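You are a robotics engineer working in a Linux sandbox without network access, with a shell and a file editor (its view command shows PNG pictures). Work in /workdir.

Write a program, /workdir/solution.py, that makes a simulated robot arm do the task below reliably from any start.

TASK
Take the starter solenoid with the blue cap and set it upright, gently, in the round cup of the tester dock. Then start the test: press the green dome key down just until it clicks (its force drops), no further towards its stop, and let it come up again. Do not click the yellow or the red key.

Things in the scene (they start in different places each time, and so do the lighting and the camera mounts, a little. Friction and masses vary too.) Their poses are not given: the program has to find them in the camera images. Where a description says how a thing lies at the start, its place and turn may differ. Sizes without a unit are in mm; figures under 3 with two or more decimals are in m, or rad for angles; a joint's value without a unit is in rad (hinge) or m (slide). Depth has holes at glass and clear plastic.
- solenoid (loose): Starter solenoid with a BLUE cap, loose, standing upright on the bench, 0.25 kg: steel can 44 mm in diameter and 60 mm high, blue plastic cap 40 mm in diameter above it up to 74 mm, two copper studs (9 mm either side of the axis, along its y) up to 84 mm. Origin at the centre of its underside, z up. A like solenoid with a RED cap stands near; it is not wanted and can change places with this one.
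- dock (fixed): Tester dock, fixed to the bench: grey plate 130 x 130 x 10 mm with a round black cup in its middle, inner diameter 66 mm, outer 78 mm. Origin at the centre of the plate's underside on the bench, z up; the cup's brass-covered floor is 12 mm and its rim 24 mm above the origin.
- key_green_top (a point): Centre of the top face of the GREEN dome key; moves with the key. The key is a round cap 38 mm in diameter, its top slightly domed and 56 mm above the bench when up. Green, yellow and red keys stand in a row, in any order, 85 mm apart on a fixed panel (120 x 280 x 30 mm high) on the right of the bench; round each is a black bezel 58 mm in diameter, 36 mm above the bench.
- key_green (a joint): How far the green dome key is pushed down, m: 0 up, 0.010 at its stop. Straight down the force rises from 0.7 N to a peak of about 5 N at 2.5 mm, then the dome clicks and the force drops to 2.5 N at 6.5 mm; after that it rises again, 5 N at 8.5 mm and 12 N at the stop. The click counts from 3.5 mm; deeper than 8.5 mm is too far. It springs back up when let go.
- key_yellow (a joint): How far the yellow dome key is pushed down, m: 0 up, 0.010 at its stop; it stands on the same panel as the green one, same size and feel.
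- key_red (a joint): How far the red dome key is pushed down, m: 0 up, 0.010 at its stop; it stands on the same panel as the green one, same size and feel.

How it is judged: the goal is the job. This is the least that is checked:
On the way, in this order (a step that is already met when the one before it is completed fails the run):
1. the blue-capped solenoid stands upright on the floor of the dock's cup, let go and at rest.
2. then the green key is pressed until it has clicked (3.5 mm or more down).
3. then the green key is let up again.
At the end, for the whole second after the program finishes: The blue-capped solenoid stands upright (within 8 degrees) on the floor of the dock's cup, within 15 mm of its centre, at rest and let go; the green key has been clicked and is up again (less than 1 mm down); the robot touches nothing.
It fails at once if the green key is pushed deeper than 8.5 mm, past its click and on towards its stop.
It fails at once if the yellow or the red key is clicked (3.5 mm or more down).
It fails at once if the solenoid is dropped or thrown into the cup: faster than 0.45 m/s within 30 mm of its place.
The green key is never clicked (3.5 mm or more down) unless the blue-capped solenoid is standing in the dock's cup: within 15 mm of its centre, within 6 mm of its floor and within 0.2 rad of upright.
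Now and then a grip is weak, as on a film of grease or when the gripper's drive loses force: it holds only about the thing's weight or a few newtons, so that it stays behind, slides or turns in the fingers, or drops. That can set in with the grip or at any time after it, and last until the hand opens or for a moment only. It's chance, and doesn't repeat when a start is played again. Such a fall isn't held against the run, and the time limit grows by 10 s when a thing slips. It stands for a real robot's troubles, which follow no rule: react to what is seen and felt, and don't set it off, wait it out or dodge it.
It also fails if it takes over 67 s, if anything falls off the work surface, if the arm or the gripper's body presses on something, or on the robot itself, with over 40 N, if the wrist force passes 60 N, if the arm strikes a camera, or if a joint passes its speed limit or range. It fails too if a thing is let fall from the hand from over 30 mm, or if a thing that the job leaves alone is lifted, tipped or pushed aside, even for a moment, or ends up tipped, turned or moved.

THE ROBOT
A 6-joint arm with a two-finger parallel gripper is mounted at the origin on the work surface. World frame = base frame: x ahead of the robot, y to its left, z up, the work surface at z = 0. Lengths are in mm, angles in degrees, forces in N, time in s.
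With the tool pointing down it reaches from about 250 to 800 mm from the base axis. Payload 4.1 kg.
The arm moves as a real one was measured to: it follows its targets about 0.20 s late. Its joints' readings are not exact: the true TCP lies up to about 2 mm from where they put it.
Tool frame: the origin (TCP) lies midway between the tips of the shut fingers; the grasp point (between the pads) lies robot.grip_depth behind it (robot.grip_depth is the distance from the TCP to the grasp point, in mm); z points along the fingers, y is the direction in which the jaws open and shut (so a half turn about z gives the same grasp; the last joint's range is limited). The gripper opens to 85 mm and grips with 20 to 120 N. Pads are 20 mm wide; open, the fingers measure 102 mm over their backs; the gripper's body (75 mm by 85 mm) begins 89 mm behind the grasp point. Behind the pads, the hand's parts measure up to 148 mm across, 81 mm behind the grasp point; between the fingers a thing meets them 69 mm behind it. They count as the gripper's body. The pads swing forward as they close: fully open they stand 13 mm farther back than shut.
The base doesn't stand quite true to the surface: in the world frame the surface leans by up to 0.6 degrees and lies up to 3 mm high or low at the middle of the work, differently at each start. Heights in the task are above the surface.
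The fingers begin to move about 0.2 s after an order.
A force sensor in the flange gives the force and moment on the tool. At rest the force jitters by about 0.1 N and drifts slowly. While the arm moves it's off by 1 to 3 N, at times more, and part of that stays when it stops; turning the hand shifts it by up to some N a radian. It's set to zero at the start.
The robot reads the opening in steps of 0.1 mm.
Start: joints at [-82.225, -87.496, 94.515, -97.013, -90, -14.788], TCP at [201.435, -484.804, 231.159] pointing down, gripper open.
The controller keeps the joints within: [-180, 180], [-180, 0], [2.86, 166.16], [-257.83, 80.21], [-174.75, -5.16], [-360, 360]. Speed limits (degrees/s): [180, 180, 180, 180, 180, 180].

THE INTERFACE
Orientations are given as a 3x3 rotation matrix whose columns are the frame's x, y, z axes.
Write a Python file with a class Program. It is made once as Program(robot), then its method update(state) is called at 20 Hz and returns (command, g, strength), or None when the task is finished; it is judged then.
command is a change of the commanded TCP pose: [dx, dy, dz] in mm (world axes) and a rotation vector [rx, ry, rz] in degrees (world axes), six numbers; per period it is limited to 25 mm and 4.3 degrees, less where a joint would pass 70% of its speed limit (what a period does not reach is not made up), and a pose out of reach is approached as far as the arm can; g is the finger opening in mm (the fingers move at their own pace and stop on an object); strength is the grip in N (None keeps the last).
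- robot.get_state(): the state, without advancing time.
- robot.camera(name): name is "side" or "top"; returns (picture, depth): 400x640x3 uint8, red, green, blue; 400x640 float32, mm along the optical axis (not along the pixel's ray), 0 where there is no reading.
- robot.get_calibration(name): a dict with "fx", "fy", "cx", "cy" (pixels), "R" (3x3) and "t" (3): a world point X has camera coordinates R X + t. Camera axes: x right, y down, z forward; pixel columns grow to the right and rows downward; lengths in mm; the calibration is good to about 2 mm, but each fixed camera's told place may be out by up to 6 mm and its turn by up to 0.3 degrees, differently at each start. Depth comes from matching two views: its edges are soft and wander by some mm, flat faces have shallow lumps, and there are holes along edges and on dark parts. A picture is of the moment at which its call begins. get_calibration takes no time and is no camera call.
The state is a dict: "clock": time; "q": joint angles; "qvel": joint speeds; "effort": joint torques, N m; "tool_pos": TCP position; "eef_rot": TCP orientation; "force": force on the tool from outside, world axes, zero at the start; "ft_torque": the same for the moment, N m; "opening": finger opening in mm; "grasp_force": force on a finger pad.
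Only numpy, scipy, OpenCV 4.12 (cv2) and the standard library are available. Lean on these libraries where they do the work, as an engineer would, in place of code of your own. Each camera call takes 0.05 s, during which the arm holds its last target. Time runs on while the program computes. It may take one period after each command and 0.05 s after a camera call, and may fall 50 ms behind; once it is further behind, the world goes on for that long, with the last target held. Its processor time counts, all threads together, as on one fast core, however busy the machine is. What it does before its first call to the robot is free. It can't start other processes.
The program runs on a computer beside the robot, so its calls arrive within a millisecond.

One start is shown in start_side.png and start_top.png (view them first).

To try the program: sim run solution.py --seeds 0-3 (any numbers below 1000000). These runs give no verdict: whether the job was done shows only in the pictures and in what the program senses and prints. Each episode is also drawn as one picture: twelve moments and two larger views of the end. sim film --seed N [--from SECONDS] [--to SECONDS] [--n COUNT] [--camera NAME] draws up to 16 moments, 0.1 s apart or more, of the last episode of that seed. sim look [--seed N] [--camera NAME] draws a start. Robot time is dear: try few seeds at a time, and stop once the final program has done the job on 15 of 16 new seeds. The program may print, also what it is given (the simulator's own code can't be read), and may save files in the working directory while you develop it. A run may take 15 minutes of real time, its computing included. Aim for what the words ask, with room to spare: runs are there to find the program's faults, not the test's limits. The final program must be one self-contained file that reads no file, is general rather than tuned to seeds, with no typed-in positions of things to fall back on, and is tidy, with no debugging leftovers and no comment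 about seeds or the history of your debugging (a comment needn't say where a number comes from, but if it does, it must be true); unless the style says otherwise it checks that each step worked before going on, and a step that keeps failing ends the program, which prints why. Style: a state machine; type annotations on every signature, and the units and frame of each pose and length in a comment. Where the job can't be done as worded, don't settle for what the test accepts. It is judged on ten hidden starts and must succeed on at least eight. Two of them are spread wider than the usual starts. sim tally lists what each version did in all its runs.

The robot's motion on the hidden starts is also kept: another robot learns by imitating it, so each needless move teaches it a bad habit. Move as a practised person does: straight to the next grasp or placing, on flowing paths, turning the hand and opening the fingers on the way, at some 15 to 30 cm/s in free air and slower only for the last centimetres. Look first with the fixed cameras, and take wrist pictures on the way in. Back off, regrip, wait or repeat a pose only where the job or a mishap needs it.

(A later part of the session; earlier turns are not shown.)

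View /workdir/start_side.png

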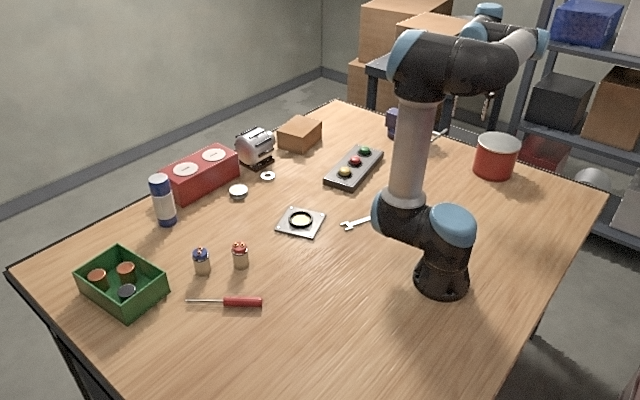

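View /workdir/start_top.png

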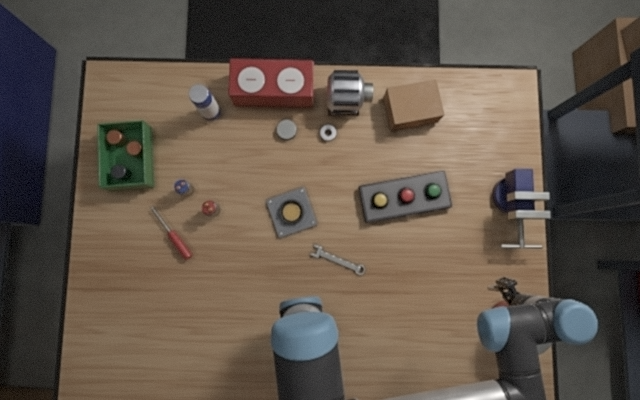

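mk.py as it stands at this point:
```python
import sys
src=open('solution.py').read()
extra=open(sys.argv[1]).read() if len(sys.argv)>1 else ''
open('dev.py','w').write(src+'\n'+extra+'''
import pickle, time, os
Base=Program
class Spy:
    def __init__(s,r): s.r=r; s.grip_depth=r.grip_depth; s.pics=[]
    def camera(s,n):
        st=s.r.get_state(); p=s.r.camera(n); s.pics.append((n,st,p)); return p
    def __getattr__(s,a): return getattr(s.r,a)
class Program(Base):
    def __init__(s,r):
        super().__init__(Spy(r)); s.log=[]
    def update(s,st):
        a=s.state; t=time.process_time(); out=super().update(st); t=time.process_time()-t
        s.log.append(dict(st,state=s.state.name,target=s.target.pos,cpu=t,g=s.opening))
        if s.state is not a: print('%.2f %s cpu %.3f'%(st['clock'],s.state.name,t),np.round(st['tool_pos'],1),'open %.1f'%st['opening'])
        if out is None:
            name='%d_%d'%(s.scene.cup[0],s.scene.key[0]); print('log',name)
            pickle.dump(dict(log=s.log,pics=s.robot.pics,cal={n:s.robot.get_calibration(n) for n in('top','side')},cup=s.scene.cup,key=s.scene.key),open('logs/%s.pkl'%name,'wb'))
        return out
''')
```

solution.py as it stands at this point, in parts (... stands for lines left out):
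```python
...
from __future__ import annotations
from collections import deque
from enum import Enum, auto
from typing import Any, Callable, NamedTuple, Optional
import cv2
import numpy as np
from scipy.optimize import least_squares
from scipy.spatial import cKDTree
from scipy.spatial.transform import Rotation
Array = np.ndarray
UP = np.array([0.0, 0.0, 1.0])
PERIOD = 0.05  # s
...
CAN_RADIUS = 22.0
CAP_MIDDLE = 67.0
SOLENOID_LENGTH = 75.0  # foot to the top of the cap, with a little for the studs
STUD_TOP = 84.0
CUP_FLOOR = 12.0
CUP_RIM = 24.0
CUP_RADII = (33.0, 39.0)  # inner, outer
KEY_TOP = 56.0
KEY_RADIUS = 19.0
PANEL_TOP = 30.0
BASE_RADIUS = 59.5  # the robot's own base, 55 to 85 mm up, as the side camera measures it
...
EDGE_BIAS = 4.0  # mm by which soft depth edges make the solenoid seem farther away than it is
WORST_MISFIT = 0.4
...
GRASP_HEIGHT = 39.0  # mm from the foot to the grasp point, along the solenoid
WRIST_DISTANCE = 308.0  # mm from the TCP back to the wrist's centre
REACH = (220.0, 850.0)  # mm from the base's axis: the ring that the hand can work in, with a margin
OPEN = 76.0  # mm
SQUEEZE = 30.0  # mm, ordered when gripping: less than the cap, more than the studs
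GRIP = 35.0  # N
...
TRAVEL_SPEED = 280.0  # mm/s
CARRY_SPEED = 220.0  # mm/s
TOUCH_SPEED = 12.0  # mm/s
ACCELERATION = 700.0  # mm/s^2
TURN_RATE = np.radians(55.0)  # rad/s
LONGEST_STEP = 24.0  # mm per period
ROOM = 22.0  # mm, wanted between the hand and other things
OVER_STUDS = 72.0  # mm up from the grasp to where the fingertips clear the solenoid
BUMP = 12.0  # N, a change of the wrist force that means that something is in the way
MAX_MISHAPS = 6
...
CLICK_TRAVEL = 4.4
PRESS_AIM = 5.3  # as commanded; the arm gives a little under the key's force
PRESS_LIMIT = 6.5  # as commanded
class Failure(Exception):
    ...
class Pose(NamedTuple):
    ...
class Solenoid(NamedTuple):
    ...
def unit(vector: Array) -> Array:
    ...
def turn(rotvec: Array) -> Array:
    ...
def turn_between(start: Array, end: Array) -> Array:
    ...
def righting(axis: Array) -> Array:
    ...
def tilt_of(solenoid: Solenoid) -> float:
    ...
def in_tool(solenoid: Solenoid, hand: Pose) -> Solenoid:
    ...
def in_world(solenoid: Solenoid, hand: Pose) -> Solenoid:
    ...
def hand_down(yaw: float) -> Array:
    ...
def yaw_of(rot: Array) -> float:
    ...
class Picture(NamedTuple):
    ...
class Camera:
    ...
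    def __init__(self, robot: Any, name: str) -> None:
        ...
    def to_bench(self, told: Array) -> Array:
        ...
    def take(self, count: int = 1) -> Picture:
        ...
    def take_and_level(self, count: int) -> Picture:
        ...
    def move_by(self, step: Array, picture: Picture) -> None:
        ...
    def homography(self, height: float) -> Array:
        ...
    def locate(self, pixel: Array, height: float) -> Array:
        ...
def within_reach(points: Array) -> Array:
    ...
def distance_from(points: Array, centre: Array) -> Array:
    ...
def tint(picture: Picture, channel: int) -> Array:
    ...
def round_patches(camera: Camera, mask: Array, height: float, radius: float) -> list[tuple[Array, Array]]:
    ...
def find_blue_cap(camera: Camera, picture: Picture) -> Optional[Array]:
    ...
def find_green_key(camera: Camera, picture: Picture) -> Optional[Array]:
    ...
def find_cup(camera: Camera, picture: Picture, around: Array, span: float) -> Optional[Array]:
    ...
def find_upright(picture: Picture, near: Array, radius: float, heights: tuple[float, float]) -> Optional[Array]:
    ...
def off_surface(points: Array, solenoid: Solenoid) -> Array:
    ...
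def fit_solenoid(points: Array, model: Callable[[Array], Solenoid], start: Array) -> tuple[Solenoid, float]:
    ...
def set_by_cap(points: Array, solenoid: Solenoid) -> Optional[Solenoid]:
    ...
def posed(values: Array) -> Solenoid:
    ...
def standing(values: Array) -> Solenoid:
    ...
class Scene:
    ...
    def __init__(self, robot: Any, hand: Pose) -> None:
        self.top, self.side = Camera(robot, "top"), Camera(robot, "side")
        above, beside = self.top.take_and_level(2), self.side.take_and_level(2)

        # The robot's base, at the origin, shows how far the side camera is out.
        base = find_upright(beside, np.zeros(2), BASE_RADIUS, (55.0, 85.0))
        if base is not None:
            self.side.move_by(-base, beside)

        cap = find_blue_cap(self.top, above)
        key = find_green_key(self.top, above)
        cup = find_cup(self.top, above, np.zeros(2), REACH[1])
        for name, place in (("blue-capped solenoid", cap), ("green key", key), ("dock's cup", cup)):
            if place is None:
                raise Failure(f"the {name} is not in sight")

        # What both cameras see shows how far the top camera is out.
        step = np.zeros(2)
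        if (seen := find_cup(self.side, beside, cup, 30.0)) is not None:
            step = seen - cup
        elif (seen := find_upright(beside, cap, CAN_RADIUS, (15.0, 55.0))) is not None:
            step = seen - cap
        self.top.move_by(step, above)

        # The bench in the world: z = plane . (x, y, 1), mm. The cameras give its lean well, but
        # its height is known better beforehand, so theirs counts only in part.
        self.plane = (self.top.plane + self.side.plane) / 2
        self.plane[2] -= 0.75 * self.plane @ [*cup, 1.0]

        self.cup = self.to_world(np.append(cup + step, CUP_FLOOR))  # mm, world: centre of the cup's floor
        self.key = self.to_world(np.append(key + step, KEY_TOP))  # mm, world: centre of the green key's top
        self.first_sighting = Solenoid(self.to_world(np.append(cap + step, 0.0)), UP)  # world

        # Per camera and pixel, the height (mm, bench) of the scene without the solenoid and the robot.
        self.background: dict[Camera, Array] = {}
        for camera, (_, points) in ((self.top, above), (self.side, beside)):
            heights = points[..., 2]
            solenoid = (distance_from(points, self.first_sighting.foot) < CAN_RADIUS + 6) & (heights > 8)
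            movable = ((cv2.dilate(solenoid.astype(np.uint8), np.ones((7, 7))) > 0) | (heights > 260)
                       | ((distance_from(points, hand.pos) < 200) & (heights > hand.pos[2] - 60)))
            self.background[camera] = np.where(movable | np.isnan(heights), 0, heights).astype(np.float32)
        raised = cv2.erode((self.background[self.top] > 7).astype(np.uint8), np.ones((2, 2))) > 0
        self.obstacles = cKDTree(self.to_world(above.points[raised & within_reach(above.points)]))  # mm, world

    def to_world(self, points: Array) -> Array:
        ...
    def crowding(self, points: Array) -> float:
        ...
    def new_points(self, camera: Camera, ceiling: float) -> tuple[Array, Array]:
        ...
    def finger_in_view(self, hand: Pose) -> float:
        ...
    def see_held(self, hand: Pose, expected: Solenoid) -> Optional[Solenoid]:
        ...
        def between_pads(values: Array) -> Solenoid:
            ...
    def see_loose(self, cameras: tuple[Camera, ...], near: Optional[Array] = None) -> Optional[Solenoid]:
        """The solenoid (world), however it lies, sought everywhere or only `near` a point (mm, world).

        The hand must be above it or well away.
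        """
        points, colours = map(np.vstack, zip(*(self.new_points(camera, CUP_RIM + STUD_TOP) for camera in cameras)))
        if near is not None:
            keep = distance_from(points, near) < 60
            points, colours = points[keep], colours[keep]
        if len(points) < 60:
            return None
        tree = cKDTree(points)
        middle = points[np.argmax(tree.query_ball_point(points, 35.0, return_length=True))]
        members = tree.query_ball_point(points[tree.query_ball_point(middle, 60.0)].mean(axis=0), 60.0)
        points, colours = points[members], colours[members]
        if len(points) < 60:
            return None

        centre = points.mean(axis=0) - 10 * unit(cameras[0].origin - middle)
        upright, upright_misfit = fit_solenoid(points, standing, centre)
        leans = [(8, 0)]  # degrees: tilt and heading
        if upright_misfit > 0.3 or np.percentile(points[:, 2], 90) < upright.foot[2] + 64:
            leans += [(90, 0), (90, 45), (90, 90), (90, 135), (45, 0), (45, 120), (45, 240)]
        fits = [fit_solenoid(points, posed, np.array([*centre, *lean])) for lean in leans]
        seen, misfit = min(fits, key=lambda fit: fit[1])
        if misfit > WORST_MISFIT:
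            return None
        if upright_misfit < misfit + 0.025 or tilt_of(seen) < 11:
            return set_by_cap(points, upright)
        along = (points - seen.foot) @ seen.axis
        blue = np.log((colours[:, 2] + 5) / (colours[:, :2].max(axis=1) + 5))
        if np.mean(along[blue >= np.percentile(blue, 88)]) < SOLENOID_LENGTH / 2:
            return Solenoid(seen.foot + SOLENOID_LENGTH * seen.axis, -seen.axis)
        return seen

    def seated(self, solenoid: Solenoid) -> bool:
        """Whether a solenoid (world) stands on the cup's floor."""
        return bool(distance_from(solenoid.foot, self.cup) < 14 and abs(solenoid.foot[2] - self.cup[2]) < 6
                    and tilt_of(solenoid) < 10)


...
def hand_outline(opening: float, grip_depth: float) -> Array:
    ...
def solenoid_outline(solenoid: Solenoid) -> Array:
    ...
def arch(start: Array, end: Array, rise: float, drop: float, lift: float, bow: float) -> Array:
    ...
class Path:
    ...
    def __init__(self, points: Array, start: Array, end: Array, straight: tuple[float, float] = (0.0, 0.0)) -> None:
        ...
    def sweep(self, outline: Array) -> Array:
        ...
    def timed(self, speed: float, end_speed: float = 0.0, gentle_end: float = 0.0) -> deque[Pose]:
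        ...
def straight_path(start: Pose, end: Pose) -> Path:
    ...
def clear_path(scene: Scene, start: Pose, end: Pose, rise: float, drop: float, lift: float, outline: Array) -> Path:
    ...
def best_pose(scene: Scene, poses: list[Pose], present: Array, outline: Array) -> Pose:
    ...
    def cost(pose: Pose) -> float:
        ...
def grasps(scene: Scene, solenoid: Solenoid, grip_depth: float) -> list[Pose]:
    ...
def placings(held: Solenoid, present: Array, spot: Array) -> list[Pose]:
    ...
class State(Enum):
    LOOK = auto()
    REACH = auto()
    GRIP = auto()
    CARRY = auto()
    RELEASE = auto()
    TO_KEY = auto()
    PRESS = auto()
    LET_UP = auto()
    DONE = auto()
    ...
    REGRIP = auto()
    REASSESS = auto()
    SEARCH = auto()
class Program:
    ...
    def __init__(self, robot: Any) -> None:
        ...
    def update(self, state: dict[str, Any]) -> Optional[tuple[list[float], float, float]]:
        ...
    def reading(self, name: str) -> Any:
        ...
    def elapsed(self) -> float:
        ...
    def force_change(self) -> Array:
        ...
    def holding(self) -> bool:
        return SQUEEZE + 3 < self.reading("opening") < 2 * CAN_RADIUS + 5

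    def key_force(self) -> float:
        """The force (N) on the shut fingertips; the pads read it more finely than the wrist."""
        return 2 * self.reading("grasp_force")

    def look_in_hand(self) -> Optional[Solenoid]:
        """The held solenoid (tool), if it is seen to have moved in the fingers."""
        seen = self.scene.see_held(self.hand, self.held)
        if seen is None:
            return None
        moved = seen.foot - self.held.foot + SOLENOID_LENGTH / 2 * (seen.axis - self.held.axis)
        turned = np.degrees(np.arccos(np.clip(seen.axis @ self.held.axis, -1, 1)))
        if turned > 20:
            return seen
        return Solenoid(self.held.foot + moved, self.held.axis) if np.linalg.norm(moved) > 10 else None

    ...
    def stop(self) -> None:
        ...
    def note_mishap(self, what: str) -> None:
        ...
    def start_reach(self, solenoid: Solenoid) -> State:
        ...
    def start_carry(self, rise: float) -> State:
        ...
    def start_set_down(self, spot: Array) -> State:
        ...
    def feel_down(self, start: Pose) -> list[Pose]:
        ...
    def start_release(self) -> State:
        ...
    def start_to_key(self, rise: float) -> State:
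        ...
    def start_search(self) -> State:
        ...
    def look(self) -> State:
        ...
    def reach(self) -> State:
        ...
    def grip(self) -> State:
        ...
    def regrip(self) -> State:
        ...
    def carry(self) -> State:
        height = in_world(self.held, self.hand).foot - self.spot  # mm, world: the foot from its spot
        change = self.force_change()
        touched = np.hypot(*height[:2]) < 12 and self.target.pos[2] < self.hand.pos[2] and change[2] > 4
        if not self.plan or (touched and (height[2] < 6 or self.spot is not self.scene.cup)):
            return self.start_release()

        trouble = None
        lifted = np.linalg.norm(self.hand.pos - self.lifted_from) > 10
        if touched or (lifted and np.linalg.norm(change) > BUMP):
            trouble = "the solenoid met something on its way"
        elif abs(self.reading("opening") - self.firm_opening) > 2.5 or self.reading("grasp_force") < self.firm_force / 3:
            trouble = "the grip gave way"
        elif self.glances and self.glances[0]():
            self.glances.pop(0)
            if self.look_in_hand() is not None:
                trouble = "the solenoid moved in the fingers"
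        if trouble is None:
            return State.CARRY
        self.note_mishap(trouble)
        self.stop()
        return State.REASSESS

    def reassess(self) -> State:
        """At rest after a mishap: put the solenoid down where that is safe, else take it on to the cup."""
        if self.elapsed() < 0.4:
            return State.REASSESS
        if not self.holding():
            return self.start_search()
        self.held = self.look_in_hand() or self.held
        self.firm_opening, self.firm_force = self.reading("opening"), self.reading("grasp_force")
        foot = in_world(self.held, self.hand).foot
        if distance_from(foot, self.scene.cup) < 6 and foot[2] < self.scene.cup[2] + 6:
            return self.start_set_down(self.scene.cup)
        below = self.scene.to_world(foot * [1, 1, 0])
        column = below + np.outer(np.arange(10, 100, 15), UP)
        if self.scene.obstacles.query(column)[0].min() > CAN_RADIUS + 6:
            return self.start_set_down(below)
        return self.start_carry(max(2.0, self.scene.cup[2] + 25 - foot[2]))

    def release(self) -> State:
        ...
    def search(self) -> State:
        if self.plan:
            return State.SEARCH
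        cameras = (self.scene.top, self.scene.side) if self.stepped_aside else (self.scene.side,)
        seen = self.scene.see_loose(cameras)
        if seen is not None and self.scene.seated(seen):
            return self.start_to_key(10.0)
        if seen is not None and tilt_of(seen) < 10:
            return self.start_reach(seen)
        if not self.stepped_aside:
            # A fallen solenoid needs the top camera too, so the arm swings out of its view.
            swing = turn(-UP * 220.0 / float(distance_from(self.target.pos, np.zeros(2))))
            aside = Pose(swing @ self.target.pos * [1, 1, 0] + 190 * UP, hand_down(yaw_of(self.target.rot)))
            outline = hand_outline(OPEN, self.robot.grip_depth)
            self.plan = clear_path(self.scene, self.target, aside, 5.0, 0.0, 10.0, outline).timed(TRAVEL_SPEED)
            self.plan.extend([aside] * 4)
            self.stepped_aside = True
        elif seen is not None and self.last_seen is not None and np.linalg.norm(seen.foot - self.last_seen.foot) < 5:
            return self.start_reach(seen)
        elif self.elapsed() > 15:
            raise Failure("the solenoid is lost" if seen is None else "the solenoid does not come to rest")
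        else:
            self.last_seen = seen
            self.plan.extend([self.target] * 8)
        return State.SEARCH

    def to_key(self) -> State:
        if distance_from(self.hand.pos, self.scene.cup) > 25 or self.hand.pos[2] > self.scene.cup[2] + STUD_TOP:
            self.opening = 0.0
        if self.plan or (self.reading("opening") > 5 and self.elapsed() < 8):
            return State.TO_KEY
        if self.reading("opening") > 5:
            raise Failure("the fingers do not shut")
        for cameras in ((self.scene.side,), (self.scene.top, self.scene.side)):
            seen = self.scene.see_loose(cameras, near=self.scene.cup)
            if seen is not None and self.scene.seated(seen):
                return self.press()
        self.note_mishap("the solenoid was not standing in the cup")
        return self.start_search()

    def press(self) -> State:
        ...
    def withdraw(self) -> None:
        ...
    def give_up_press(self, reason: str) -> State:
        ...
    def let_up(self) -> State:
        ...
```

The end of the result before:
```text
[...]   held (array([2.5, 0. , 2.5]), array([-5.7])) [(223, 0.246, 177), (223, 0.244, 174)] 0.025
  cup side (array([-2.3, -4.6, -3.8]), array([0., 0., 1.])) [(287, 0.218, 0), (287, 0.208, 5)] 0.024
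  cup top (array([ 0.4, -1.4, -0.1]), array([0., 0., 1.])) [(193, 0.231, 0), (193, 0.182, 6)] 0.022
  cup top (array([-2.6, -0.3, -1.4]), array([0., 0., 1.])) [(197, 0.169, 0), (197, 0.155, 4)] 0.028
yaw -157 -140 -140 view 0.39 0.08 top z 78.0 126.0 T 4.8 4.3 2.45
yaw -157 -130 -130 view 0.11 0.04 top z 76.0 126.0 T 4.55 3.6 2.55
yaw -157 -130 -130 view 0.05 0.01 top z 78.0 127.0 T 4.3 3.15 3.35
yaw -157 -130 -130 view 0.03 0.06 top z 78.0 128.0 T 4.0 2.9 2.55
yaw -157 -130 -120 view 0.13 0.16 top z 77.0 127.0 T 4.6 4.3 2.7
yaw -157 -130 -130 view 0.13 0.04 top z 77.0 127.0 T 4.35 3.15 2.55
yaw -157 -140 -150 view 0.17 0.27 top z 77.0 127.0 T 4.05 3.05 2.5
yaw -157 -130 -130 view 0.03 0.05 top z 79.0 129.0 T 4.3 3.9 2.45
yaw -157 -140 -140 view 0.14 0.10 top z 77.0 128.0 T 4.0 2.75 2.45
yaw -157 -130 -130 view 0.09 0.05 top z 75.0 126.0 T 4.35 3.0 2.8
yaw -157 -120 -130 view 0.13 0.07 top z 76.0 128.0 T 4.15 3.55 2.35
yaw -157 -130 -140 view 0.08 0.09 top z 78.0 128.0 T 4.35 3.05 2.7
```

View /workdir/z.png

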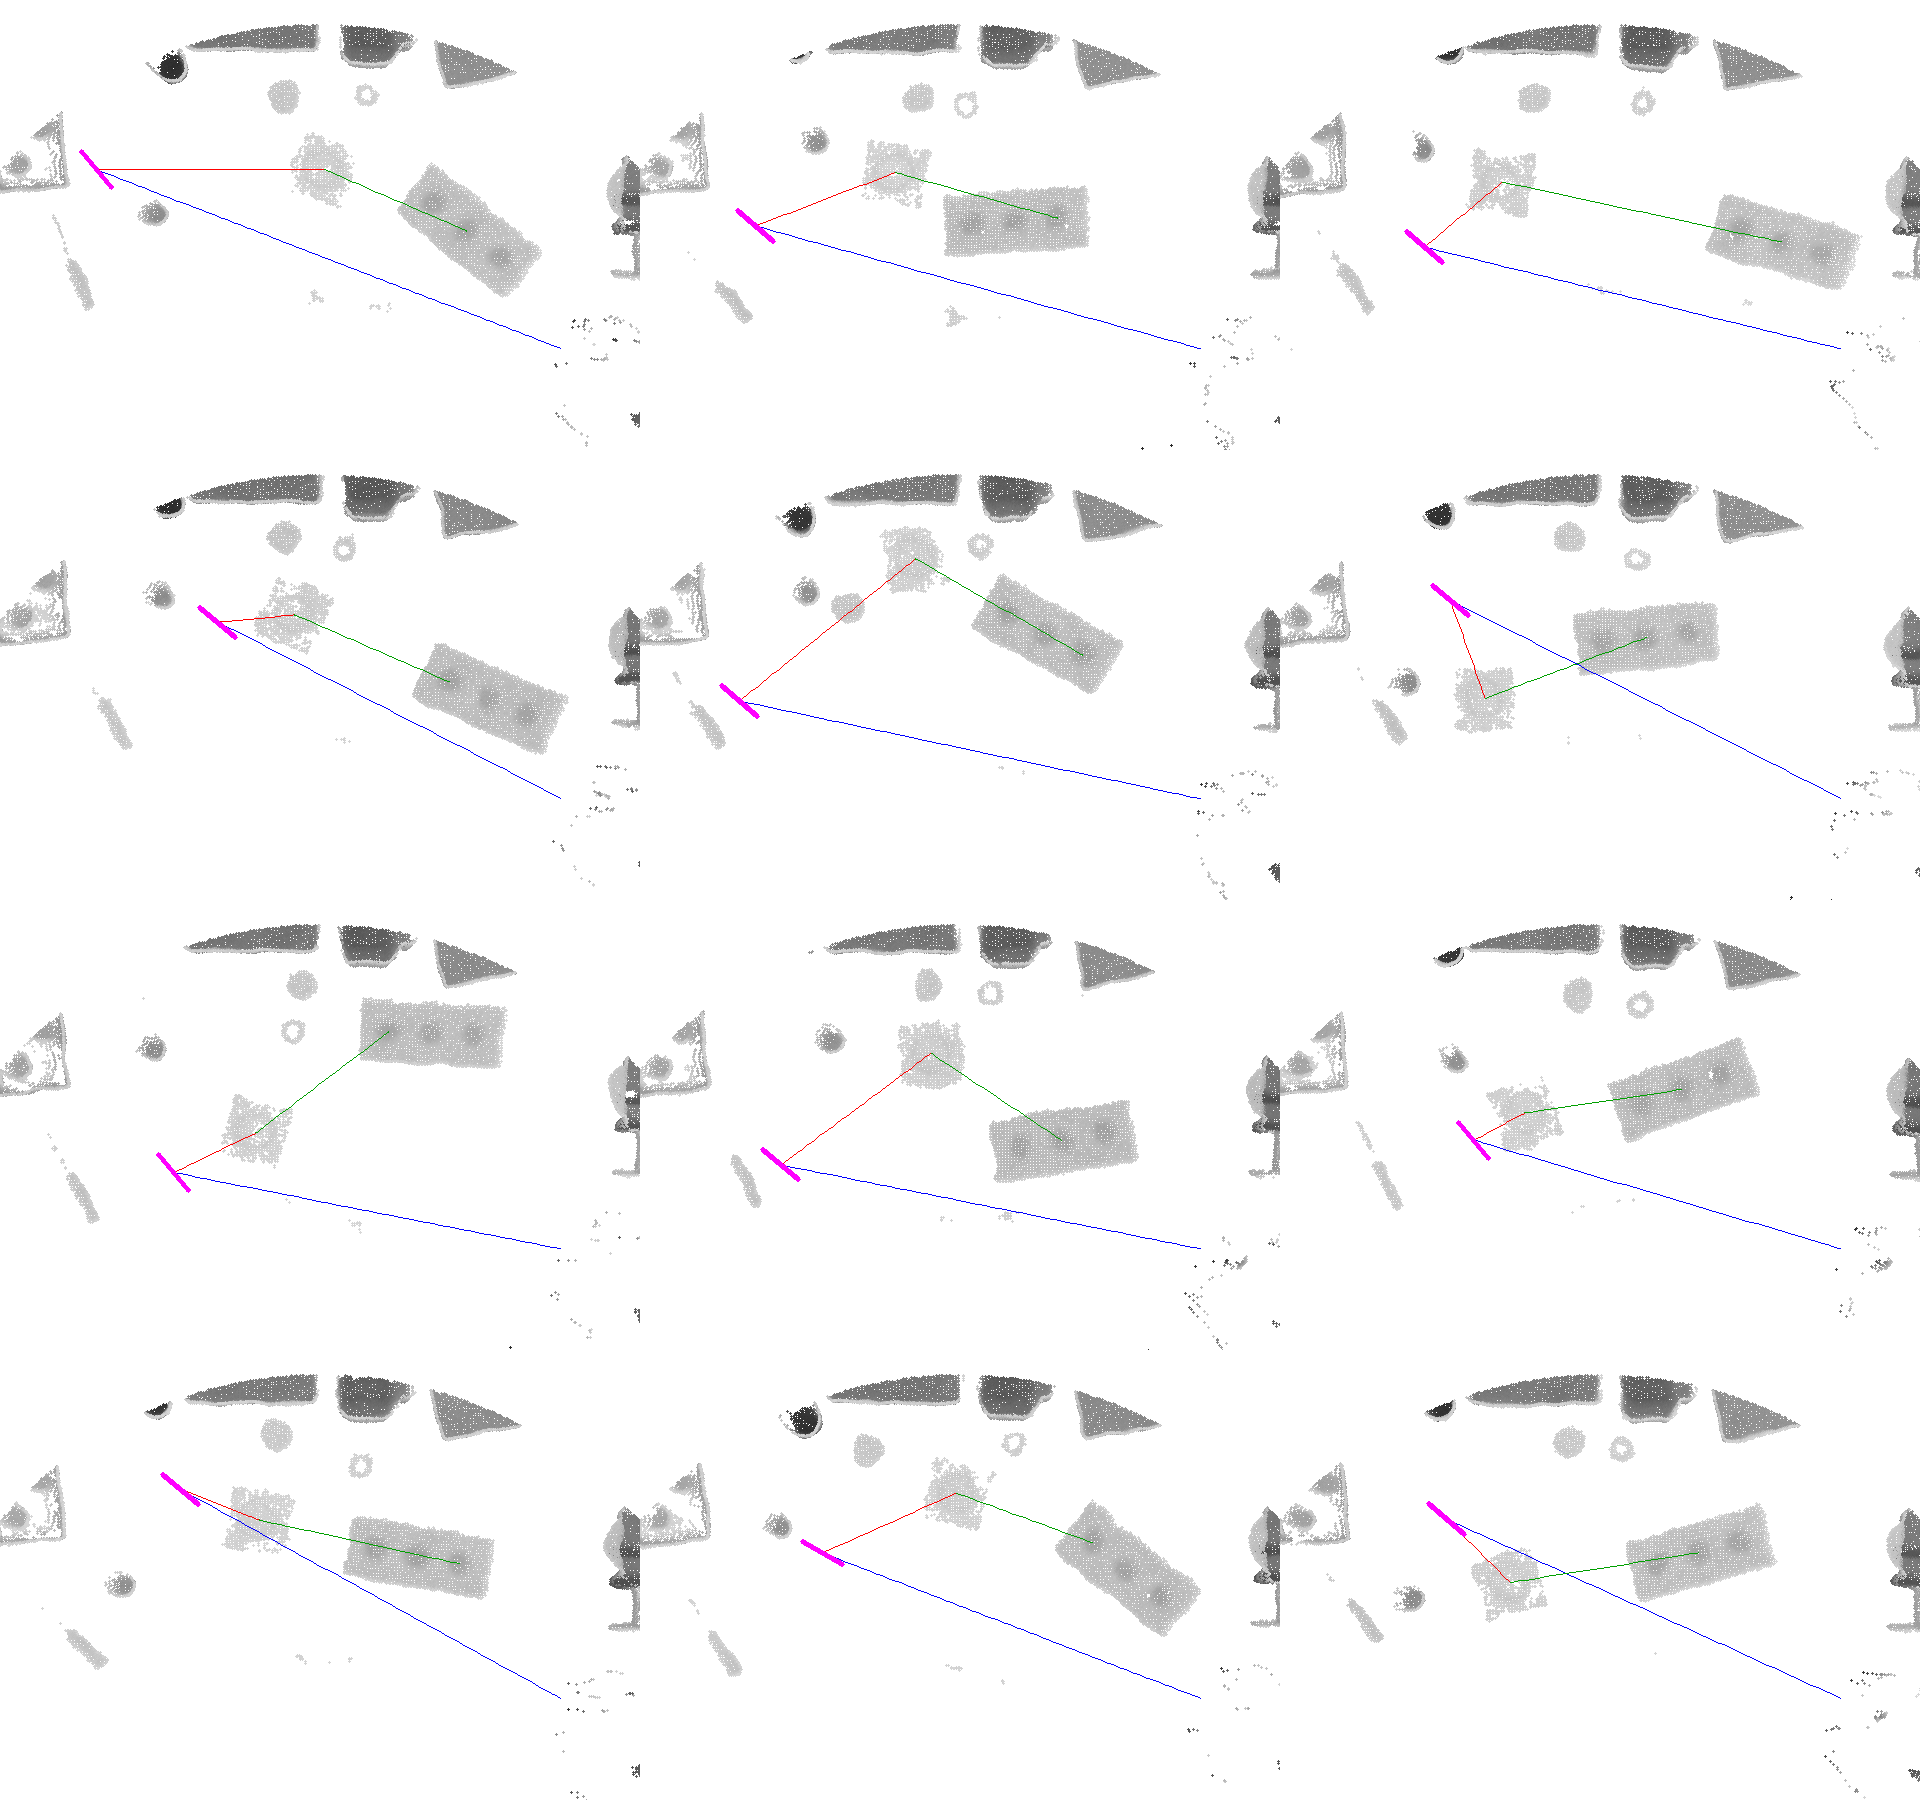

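```bash
cd /workdir; python3 - <<'E'
s=open('solution.py').read()
def rep(a,b):
    global s
    assert s.count(a)==1,(s.count(a),a); s=s.replace(a,b)
rep("above.points[raised & within_reach(above.points)]))  # mm, world","above.points[raised & off_base]))  # mm, world")
rep("        self.obstacles =","        off_base = distance_from(above.points, np.zeros(2)) > REACH[0]\n        self.obstacles =")
rep("for cameras in ((self.scene.side,), (self.scene.top, self.scene.side)):","for cameras in ((self.scene.top,), (self.scene.side,), (self.scene.top, self.scene.side)):")
rep("tilt_of(seen) < 11:","tilt_of(seen) < 12:")
rep('''        if seen is not None and self.scene.seated(seen):
            return self.start_to_key(10.0)
        if seen is not None and tilt_of(seen) < 10:
            return self.start_reach(seen)
        if not self.stepped_aside:
            # A fallen solenoid needs the top camera too, so the arm swings out of its view.
''','''        if seen is not None and self.stepped_aside and self.scene.seated(seen):
            return self.start_to_key(0.0)
        if seen is not None and tilt_of(seen) < 10 and (self.stepped_aside or distance_from(seen.foot, self.scene.cup) > 40):
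            return self.start_reach(seen)
        if not self.stepped_aside:
            # One that has fallen, or may lean on the cup, needs the top camera too: swing out of its view.
''')
rep("self.held = self.look_in_hand() or self.held","self.held = self.look_in_hand(4.0, 10.0) or self.held")
rep("if self.look_in_hand() is not None","if self.look_in_hand(10.0, 20.0) is not None")
rep('''look_in_hand(self) -> Optional[Solenoid]:
        """The held solenoid (tool), if it is seen to have moved in the fingers."""''','''look_in_hand(self, shift: float, angle: float) -> Optional[Solenoid]:
        """The held solenoid (tool), if it is seen to have moved by `shift` mm or turned by `angle` degrees."""''')
rep("turned > 20","turned > angle"); rep("norm(moved) > 10","norm(moved) > shift")
open('solution.py','w').write(s)
E
cat x_info.py > x_drop.py; cat >> x_drop.py <<'E'
P1=Program
class Program(P1):
    n=0; d0=None
    def update(s,st):
        out=super().update(st)
        if out and s.state is not State.LOOK and s.n<4:
            f=[0.7,0.45,0.12,0.03][int(s.scene.key[0]*7)%4] if FR is None else FR
            tot=distance_from(s.scene.first_sighting.foot,s.scene.cup)
            if s.n or (s.state is State.CARRY and distance_from(s.target.pos,s.scene.cup)<f*tot):
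                if not s.n: print('   INJECT',f,s.hand.pos)
                s.n+=1; return out[0],60,out[2]
        return out
FR=0.8
E
rm logs/*; python3 mk.py x_drop.py; sim run dev.py --seeds 0-2
```

```text
seed 0: ran (19.64 s, 0.09 s of it while the program computed)
  peaks (forces smoothed over 0.04 s; joint_speed as a share of its limit): {'wrist_N': 17.15, 'joint_speed': 0.25}
  printed:
    0.00 REACH cpu 0.383 [ 201.4 -484.8  231.1] open 85.3
    5.14 GRIP cpu 0.000 [560.  446.1  26.9] open 76.0
    5.69 CARRY cpu 0.036 [560.2 446.2  23.2] open 42.3
       held (array([1.6, 0. , 1.9]), 0)
       INJECT 0.8 [560.2 402.3  70.1]
    At 6.8 s the grip gave way.
    6.84 REASSESS cpu 0.000 [560.6 349.7  74.5] open 48.3
    7.29 SEARCH cpu 0.001 [561.  331.1  77.4] open 30.1
       loose 1 (array([558. , 329.8,   3.3]), array([ -2.5, 338.9,  -7.9]), 0, array([ 0.,  0., 10.]))
    8.14 REACH cpu 0.042 [560.5 331.6 124.2] open 76.0
    9.44 GRIP cpu 0.000 [558.  329.7  27.5] open 76.0
    9.99 CARRY cpu 0.035 [558.4 329.9  24. ] open 42.2
       held (array([-1.6,  0. ,  4.2]), 4)
       held (array([-1. ,  0. ,  5.7]), 5)
       set down [ 0.1 -0.   2.7] left 13
    13.19 RELEASE cpu 0.000 [560.6  -9.2  34.1] open 42.3
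    13.54 TO_KEY cpu 0.006 [560.6  -9.2  33.9] open 63.1
       loose 1 (array([562.3,  -7.3,  10.2]), array([ 1.8,  1.8, -0.9]), 0, array([ 0.,  0., 10.]))
    15.99 PRESS cpu 0.049 [ 437.6 -294.1   66.4] open 0.0
    17.29 LET_UP cpu 0.000 [ 437.6 -294.2   52.2] open 0.0
       KEY depth 4.52 force 15.1 touch 3.4 followed 0.0 cap-cup [array([-0.7,  5.5])]
    Done: the solenoid stands in the cup; the green key was pressed and is up again.
    log 560_437
seed 1: ran (27.53 s, 0.08 s of it while the program computed)
  peaks (forces smoothed over 0.04 s; joint_speed as a share of its limit): {'wrist_N': 17.9, 'joint_speed': 0.28}
  printed:
    0.00 REACH cpu 0.354 [ 201.4 -484.8  231.2] open 85.3
    4.88 GRIP cpu 0.000 [448.  409.8  24.3] open 76.0
    5.43 CARRY cpu 0.035 [448.4 409.9  20.6] open 42.2
       held (array([ 1.6,  0. , 17.3]), 2)
    At 5.8 s the solenoid moved in the fingers.
    5.83 REASSESS cpu 0.042 [447.9 409.7  37.2] open 41.5
       held (array([ 0.7,  0. , 37.9]), 2)
    6.28 CARRY cpu 0.053 [447.9 409.6  58.7] open 37.0
       set down [0.1 0.1 0.7] left 74
    6.58 RELEASE cpu 0.000 [448.  409.7  58.7] open 37.0
    6.93 SEARCH cpu 0.000 [447.9 409.7  58.5] open 57.9
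       loose 1 (array([448.4, 409. ,   0.5]), array([-106.7,  279.4,   -9.9]), 0, array([ 0.,  0., 10.]))
    7.93 REACH cpu 0.041 [448.  409.7 123.5] open 76.0
    9.18 GRIP cpu 0.000 [448.3 409.   24.8] open 76.0
    9.73 CARRY cpu 0.035 [448.6 409.2  21.2] open 42.2
       held (array([1.6, 0. , 0. ]), 3)
       INJECT 0.8 [454.3 393.3  64.5]
    At 10.7 s the grip gave way.
    10.73 REASSESS cpu 0.000 [471.5 349.7  72.4] open 48.2
    11.13 SEARCH cpu 0.002 [477.7 333.   75.3] open 30.1
       loose 1 (array([482.2, 328.4,  -2.8]), array([-72.8, 198.8, -13.2]), 0, array([ 0.,  0., 10.]))
    11.98 REACH cpu 0.080 [477.6 333.4 123.5] open 76.0
    13.28 GRIP cpu 0.001 [482.2 328.4  21.4] open 76.0
    13.83 CARRY cpu 0.034 [482.5 328.5  17.8] open 42.3
       held (array([-1.5,  0. , 16.6]), 6)
    At 14.2 s the solenoid moved in the fingers.
    14.23 REASSESS cpu 0.051 [482.1 328.3  34.4] open 42.3
       held (array([-0.6,  0. , 38.9]), 1)
    14.63 CARRY cpu 0.043 [482.1 328.2  56.2] open 40.0
       set down [ 0.1  0.1 -2. ] left 71
    14.93 RELEASE cpu 0.000 [482.1 328.3  56.5] open 39.7
    15.28 SEARCH cpu 0.000 [482.1 328.3  56.4] open 60.6
       loose 1 (array([478. , 326.4,   0.3]), array([-77.1, 196.8, -10.1]), 0, array([ 0.,  0., 10.]))
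    16.28 REACH cpu 0.072 [482.2 328.3 123.5] open 76.0
    17.53 GRIP cpu 0.000 [478.  326.4  24.6] open 76.0
    18.08 CARRY cpu 0.025 [478.3 326.5  21. ] open 42.2
       held (array([-0.2,  0. ,  2.2]), 5)
       held (array([2.5, 0. , 0.3]), 4)
       set down [-0.2  0.   1.8] left 12
    20.78 RELEASE cpu 0.000 [554.9 129.6  32.5] open 42.2
    21.13 TO_KEY cpu 0.005 [554.9 129.6  32.3] open 63.1
       loose 1 (array([552.8, 132.7,   9.2]), array([-2.3,  3.1, -1.2]), 0, array([ 0.,  0., 10.]))
    23.68 PRESS cpu 0.052 [ 464.1 -194.1   67.9] open 0.0
    25.18 LET_UP cpu 0.000 [ 464.1 -194.4   51.2] open 0.0
       KEY depth 4.55 force 15.8 touch 0.9 followed 0.0 cap-cup [array([-3.7, -0.8])]
    Done: the solenoid stands in the cup; the green key was pressed and is up again.
    log 555_464
seed 2: ran (19.07 s, 0.07 s of it while the program computed)
  peaks (forces smoothed over 0.04 s; joint_speed as a share of its limit): {'wrist_N': 16.7, 'joint_speed': 0.29}
  printed:
    0.00 REACH cpu 0.322 [ 201.4 -484.8  231.1] open 85.3
    4.62 GRIP cpu 0.000 [406.8 351.   25.2] open 76.0
    5.17 CARRY cpu 0.038 [407.2 351.2  21.5] open 42.3
       held (array([ 0.2, -0. , -1.7]), 0)
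       INJECT 0.8 [410.6 346.5  60.8]
    At 6.1 s the grip gave way.
    6.07 REASSESS cpu 0.000 [435.3 317.2  72.5] open 48.2
    6.47 SEARCH cpu 0.001 [446.1 304.1  76.7] open 30.1
       loose 1 (array([442.8, 309.8,   3.7]), array([-93.6, 114.9,  -8.6]), 0, array([ 0.,  0., 10.]))
    7.32 REACH cpu 0.061 [445.8 304.5 125.3] open 76.0
    8.57 GRIP cpu 0.000 [442.8 309.8  28. ] open 76.0
    9.12 CARRY cpu 0.021 [443.2 310.   24.5] open 42.2
       held (array([ 0.4, -0. ,  3.2]), 0)
       held (array([ 2.3, -0. ,  1.5]), 3)
       set down [0.1 0.  3.3] left 14
    11.42 RELEASE cpu 0.000 [536.5 194.9  35.8] open 42.2
    11.77 TO_KEY cpu 0.009 [536.5 194.9  35.7] open 63.0
       loose 1 (array([527.6, 194. ,  10.1]), array([-8.9, -0.9, -2.2]), 12, array([1.9, 0.8, 9.8]))
       loose 1 (array([535.8, 193.3,  16.7]), array([-0.6, -1.6,  4.4]), 0, array([ 0.,  0., 10.]))
    15.17 PRESS cpu 0.098 [ 416.5 -362.3   64.1] open 0.0
    16.72 LET_UP cpu 0.001 [ 416.5 -362.6   47.9] open 0.0
       KEY depth 4.52 force 14.6 touch 1.4 followed 0.0 cap-cup [array([-4.4,  0.6])]
    Done: the solenoid stands in the cup; the green key was pressed and is up again.
    log 536_416
seed 0 drawn, picture: /workdir/pics/film_28_0.png
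seed 1 drawn, picture: /workdir/pics/film_28_1.png
seed 2 drawn, picture: /workdir/pics/film_28_2.png
3 run
```

```bash
cd /workdir; python3 - <<'E'
s=open('solution.py').read()
a='''            return set_by_cap(points, upright)
'''
b='''            return self.grounded(set_by_cap(points, upright))
'''
assert a in s; s=s.replace(a,b)
s=s.replace('''    def seated(''','''    def grounded(self, upright: Optional[Solenoid]) -> Optional[Solenoid]:
        """An upright solenoid (world) put exactly on the bench, if that is what it stands on."""
        if upright is None:
            return None
        below = self.to_world(upright.foot * [1, 1, 0])
        on_bench = abs(upright.foot[2] - below[2]) < 8 and distance_from(below, self.cup) > 70
        return Solenoid(below, UP) if on_bench else upright

    def seated(''')
open('solution.py','w').write(s)
E
sed -i 's/^FR=.*/FR=None/; s/\[0.7,0.45,0.12,0.03\]\[int(s.scene.key\[0\]\*7)%4\]/{560:0.3,555:0.45,536:0.5,570:0.2}.get(int(s.scene.cup[0]),.4)/' x_drop.py;  python3 mk.py x_drop.py; sim run dev.py --seeds 0-3
```

```text
seed 0: ran (19.9 s)
  peaks (forces smoothed over 0.04 s; joint_speed as a share of its limit): {'wrist_N': 17.19, 'joint_speed': 0.35}
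  printed:
    0.00 REACH cpu 0.278 [ 201.4 -484.8  231.1] open 85.3
    5.05 GRIP cpu 0.000 [560.  446.1  26.9] open 76.0
    5.60 CARRY cpu 0.041 [560.2 446.2  23.2] open 42.3
       held (array([0.1, 0. , 2.4]), 2)
       INJECT 0.3 [560.7 175.7  77.2]
    At 7.8 s the grip gave way.
    7.80 REASSESS cpu 0.000 [560.8 121.3  76.6] open 48.3
    8.25 SEARCH cpu 0.000 [560.9 102.4  76.4] open 30.1
       loose 1 (array([558.6, 104. ,  -0. ]), array([ -1.8, 113.1, -11.2]), 0, array([ 0.,  0., 10.]))
    9.10 REACH cpu 0.071 [560.7 102.8 124.2] open 76.0
    10.55 GRIP cpu 0.000 [558.6 103.9  24.3] open 76.0
    11.10 CARRY cpu 0.029 [558.9 103.9  20.6] open 42.4
       held (array([-1.4,  0. ,  2.5]), 3)
       held (array([0.8, 0. , 3.9]), 1)
       set down [-0.1  0.   0.7] left 10
    13.45 RELEASE cpu 0.000 [560.4  -9.1  32. ] open 42.4
    13.80 TO_KEY cpu 0.011 [560.5  -9.2  31.9] open 63.2
       loose 1 (array([560.4,  -8.1,   9.6]), array([-0.1,  1.1, -1.6]), 0, array([ 0.,  0., 10.]))
    16.25 PRESS cpu 0.053 [ 437.6 -294.1   66.4] open 0.0
    17.55 LET_UP cpu 0.000 [ 437.6 -294.2   52.2] open 0.0
       KEY depth 4.52 force 15.2 touch 3.4 followed 0.0 cap-cup [array([-0.8,  3.7])]
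    Done: the solenoid stands in the cup; the green key was pressed and is up again.
    log 560_437
seed 1: ran (19.07 s, 0.07 s of it while the program computed)
  peaks (forces smoothed over 0.04 s; joint_speed as a share of its limit): {'wrist_N': 17.78, 'joint_speed': 0.28}
  printed:
    0.00 REACH cpu 0.369 [ 201.4 -484.8  231.2] open 85.3
    4.88 GRIP cpu 0.000 [448.  409.8  24.3] open 76.0
    5.42 CARRY cpu 0.035 [448.4 409.9  20.6] open 42.2
       held (array([ 2.6,  0. , -1.4]), 2)
       INJECT 0.45 [490.3 300.4  74.8]
    At 6.9 s the grip gave way.
    6.92 REASSESS cpu 0.000 [509.6 249.9  75.7] open 48.2
    7.33 SEARCH cpu 0.000 [516.2 232.3  75.7] open 30.1
       loose 1 (array([521.4, 229. ,  -1.1]), array([-33.6,  99.5, -11.5]), 0, array([ 0.,  0., 10.]))
    8.18 REACH cpu 0.060 [516.  232.7 123.5] open 76.0
    9.47 GRIP cpu 0.000 [521.4 229.   23.2] open 76.0
    10.03 CARRY cpu 0.031 [521.8 229.1  19.5] open 42.3
       held (array([1.2, 0. , 1.7]), 1)
       held (array([1.4, 0. , 1.1]), 3)
       set down [-0.1  0.   0.6] left 10
    12.32 RELEASE cpu 0.000 [554.9 129.6  31.3] open 42.3
    12.68 TO_KEY cpu 0.008 [555.  129.6  31.1] open 63.1
       loose 1 (array([553. , 128.9,   9.7]), array([-2. , -0.7, -0.7]), 0, array([ 0.,  0., 10.]))
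    15.22 PRESS cpu 0.058 [ 464.1 -194.1   67.9] open 0.0
    16.73 LET_UP cpu 0.000 [ 464.1 -194.3   51.2] open 0.0
       KEY depth 4.56 force 15.8 touch 0.9 followed 0.1 cap-cup [array([-6.4,  0.5])]
    Done: the solenoid stands in the cup; the green key was pressed and is up again.
    log 555_464
seed 2: ran (20.93 s, 0.08 s of it while the program computed)
  peaks (forces smoothed over 0.04 s; joint_speed as a share of its limit): {'wrist_N': 16.75, 'joint_speed': 0.29}
  printed:
    0.00 REACH cpu 0.362 [ 201.4 -484.8  231.1] open 85.3
    4.63 GRIP cpu 0.000 [406.8 351.   25.2] open 76.0
    5.18 CARRY cpu 0.027 [407.2 351.2  21.5] open 42.3
       held (array([ 0.3, -0. , 15.4]), 2)
    At 5.6 s the solenoid moved in the fingers.
    5.58 REASSESS cpu 0.052 [406.7 350.9  38.2] open 42.8
       held (array([-0.9, -0. , 37.7]), 5)
    6.03 CARRY cpu 0.052 [406.7 350.9  60.4] open 38.2
       set down [0.1 0.1 1.4] left 74
    6.38 RELEASE cpu 0.000 [406.8 350.9  60. ] open 38.2
    6.73 SEARCH cpu 0.000 [406.8 350.9  59.9] open 59.1
       loose 1 (array([405.1, 350.9,   0.8]), array([-131.4,  155.9,  -11.5]), 0, array([ 0.,  0., 10.]))
    7.73 REACH cpu 0.065 [406.9 351.  125.4] open 76.0
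    8.98 GRIP cpu 0.000 [405.1 350.9  25.2] open 76.0
    9.53 CARRY cpu 0.025 [405.5 351.1  21.5] open 42.3
       held (array([-0.9, -0. , -2.8]), 2)
       INJECT 0.5 [440.5 309.4  73.7]
    At 10.7 s the grip gave way.
    10.73 REASSESS cpu 0.000 [474.8 268.9  76.8] open 48.2
       held (array([-8.1, -0. , 46.3]), 0)
    11.13 CARRY cpu 0.102 [487.2 254.3  77.4] open 36.4
       held (array([ 2.5,  0. , -2.9]), 7)
       held (array([ 5. ,  0. , -4.1]), 2)
       set down [-0.2 -0.1  0.5] left 87
    13.33 RELEASE cpu 0.001 [542.5 189.7  79.3] open 36.4
    13.68 TO_KEY cpu 0.012 [542.5 189.7  79.2] open 57.3
       loose 1 (array([536.4, 196. ,  10.6]), array([-0. ,  1.1, -1.7]), 0, array([ 0.,  0., 10.]))
    17.08 PRESS cpu 0.046 [ 416.5 -362.3   64.1] open 0.0
    18.58 LET_UP cpu 0.000 [ 416.5 -362.6   47.9] open 0.0
       KEY depth 4.52 force 14.7 touch 1.4 followed -0.0 cap-cup [array([-4.6, -1.9])]
    Done: the solenoid stands in the cup; the green key was pressed and is up again.
    log 536_416
seed 3: ran (22.77 s, 0.12 s of it while the program computed)
  peaks (forces smoothed over 0.04 s; joint_speed as a share of its limit): {'wrist_N': 16.94, 'joint_speed': 0.39}
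  printed:
    0.00 REACH cpu 0.396 [ 201.4 -484.8  231.2] open 85.3
    4.37 GRIP cpu 0.000 [556.2 203.8  24.7] open 76.0
    4.92 CARRY cpu 0.023 [556.7 203.9  21.1] open 42.2
       held (array([ 1. , -0. , -1.6]), 2)
       INJECT 0.2 [563.9 126.1  76.3]
    At 6.2 s the grip gave way.
    6.22 REASSESS cpu 0.001 [568.8  75.1  73.4] open 48.2
    6.67 SEARCH cpu 0.000 [569.   72.3  72.2] open 30.0
       loose 1 (array([573. ,  72.3,  32.5]), array([ 2.4, 21.1, 19.8]), 79, array([ 2.1, -9.6,  1.8]))
       loose 2 (array([563.7,  68.8,  33. ]), array([-6.9, 17.6, 20.3]), 78, array([ 3.9, -9. ,  2. ]))
       loose 2 (array([566.8,  72. ,  34.7]), array([-3.8, 20.9, 22. ]), 82, array([ 2.9, -9.5,  1.5]))
    9.62 REACH cpu 0.167 [ 554.9 -145.2  190. ] open 76.0
    12.02 GRIP cpu 0.000 [573.9  48.7  32.2] open 76.0
    12.57 CARRY cpu 0.025 [574.1  48.8  28.3] open 42.0
       held None
       held (array([-2.7, -0. ,  0.2]), 7)
       set down [-0.1 -0.   0.6] left 10
    15.67 RELEASE cpu 0.000 [577.9  44.3  36.5] open 42.0
    16.02 TO_KEY cpu 0.012 [577.9  44.3  36.3] open 62.9
       loose 1 (array([568. ,  49.9,  12.2]), array([-2.6, -1.3, -0.5]), 0, array([ 0.,  0., 10.]))
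    18.57 PRESS cpu 0.045 [ 436.8 -257.3   68.8] open 0.0
    20.42 LET_UP cpu 0.000 [ 436.8 -257.4   47.6] open 0.0
       KEY depth 4.51 force 15.3 touch -3.7 followed 0.0 cap-cup [array([-6.4,  1.7])]
    Done: the solenoid stands in the cup; the green key was pressed and is up again.
    log 570_436
seed 0 drawn, picture: /workdir/pics/film_32_0.png
seed 1 drawn, picture: /workdir/pics/film_32_1.png
seed 2 drawn, picture: /workdir/pics/film_32_2.png
seed 3 drawn, picture: /workdir/pics/film_32_3.png
4 run
```

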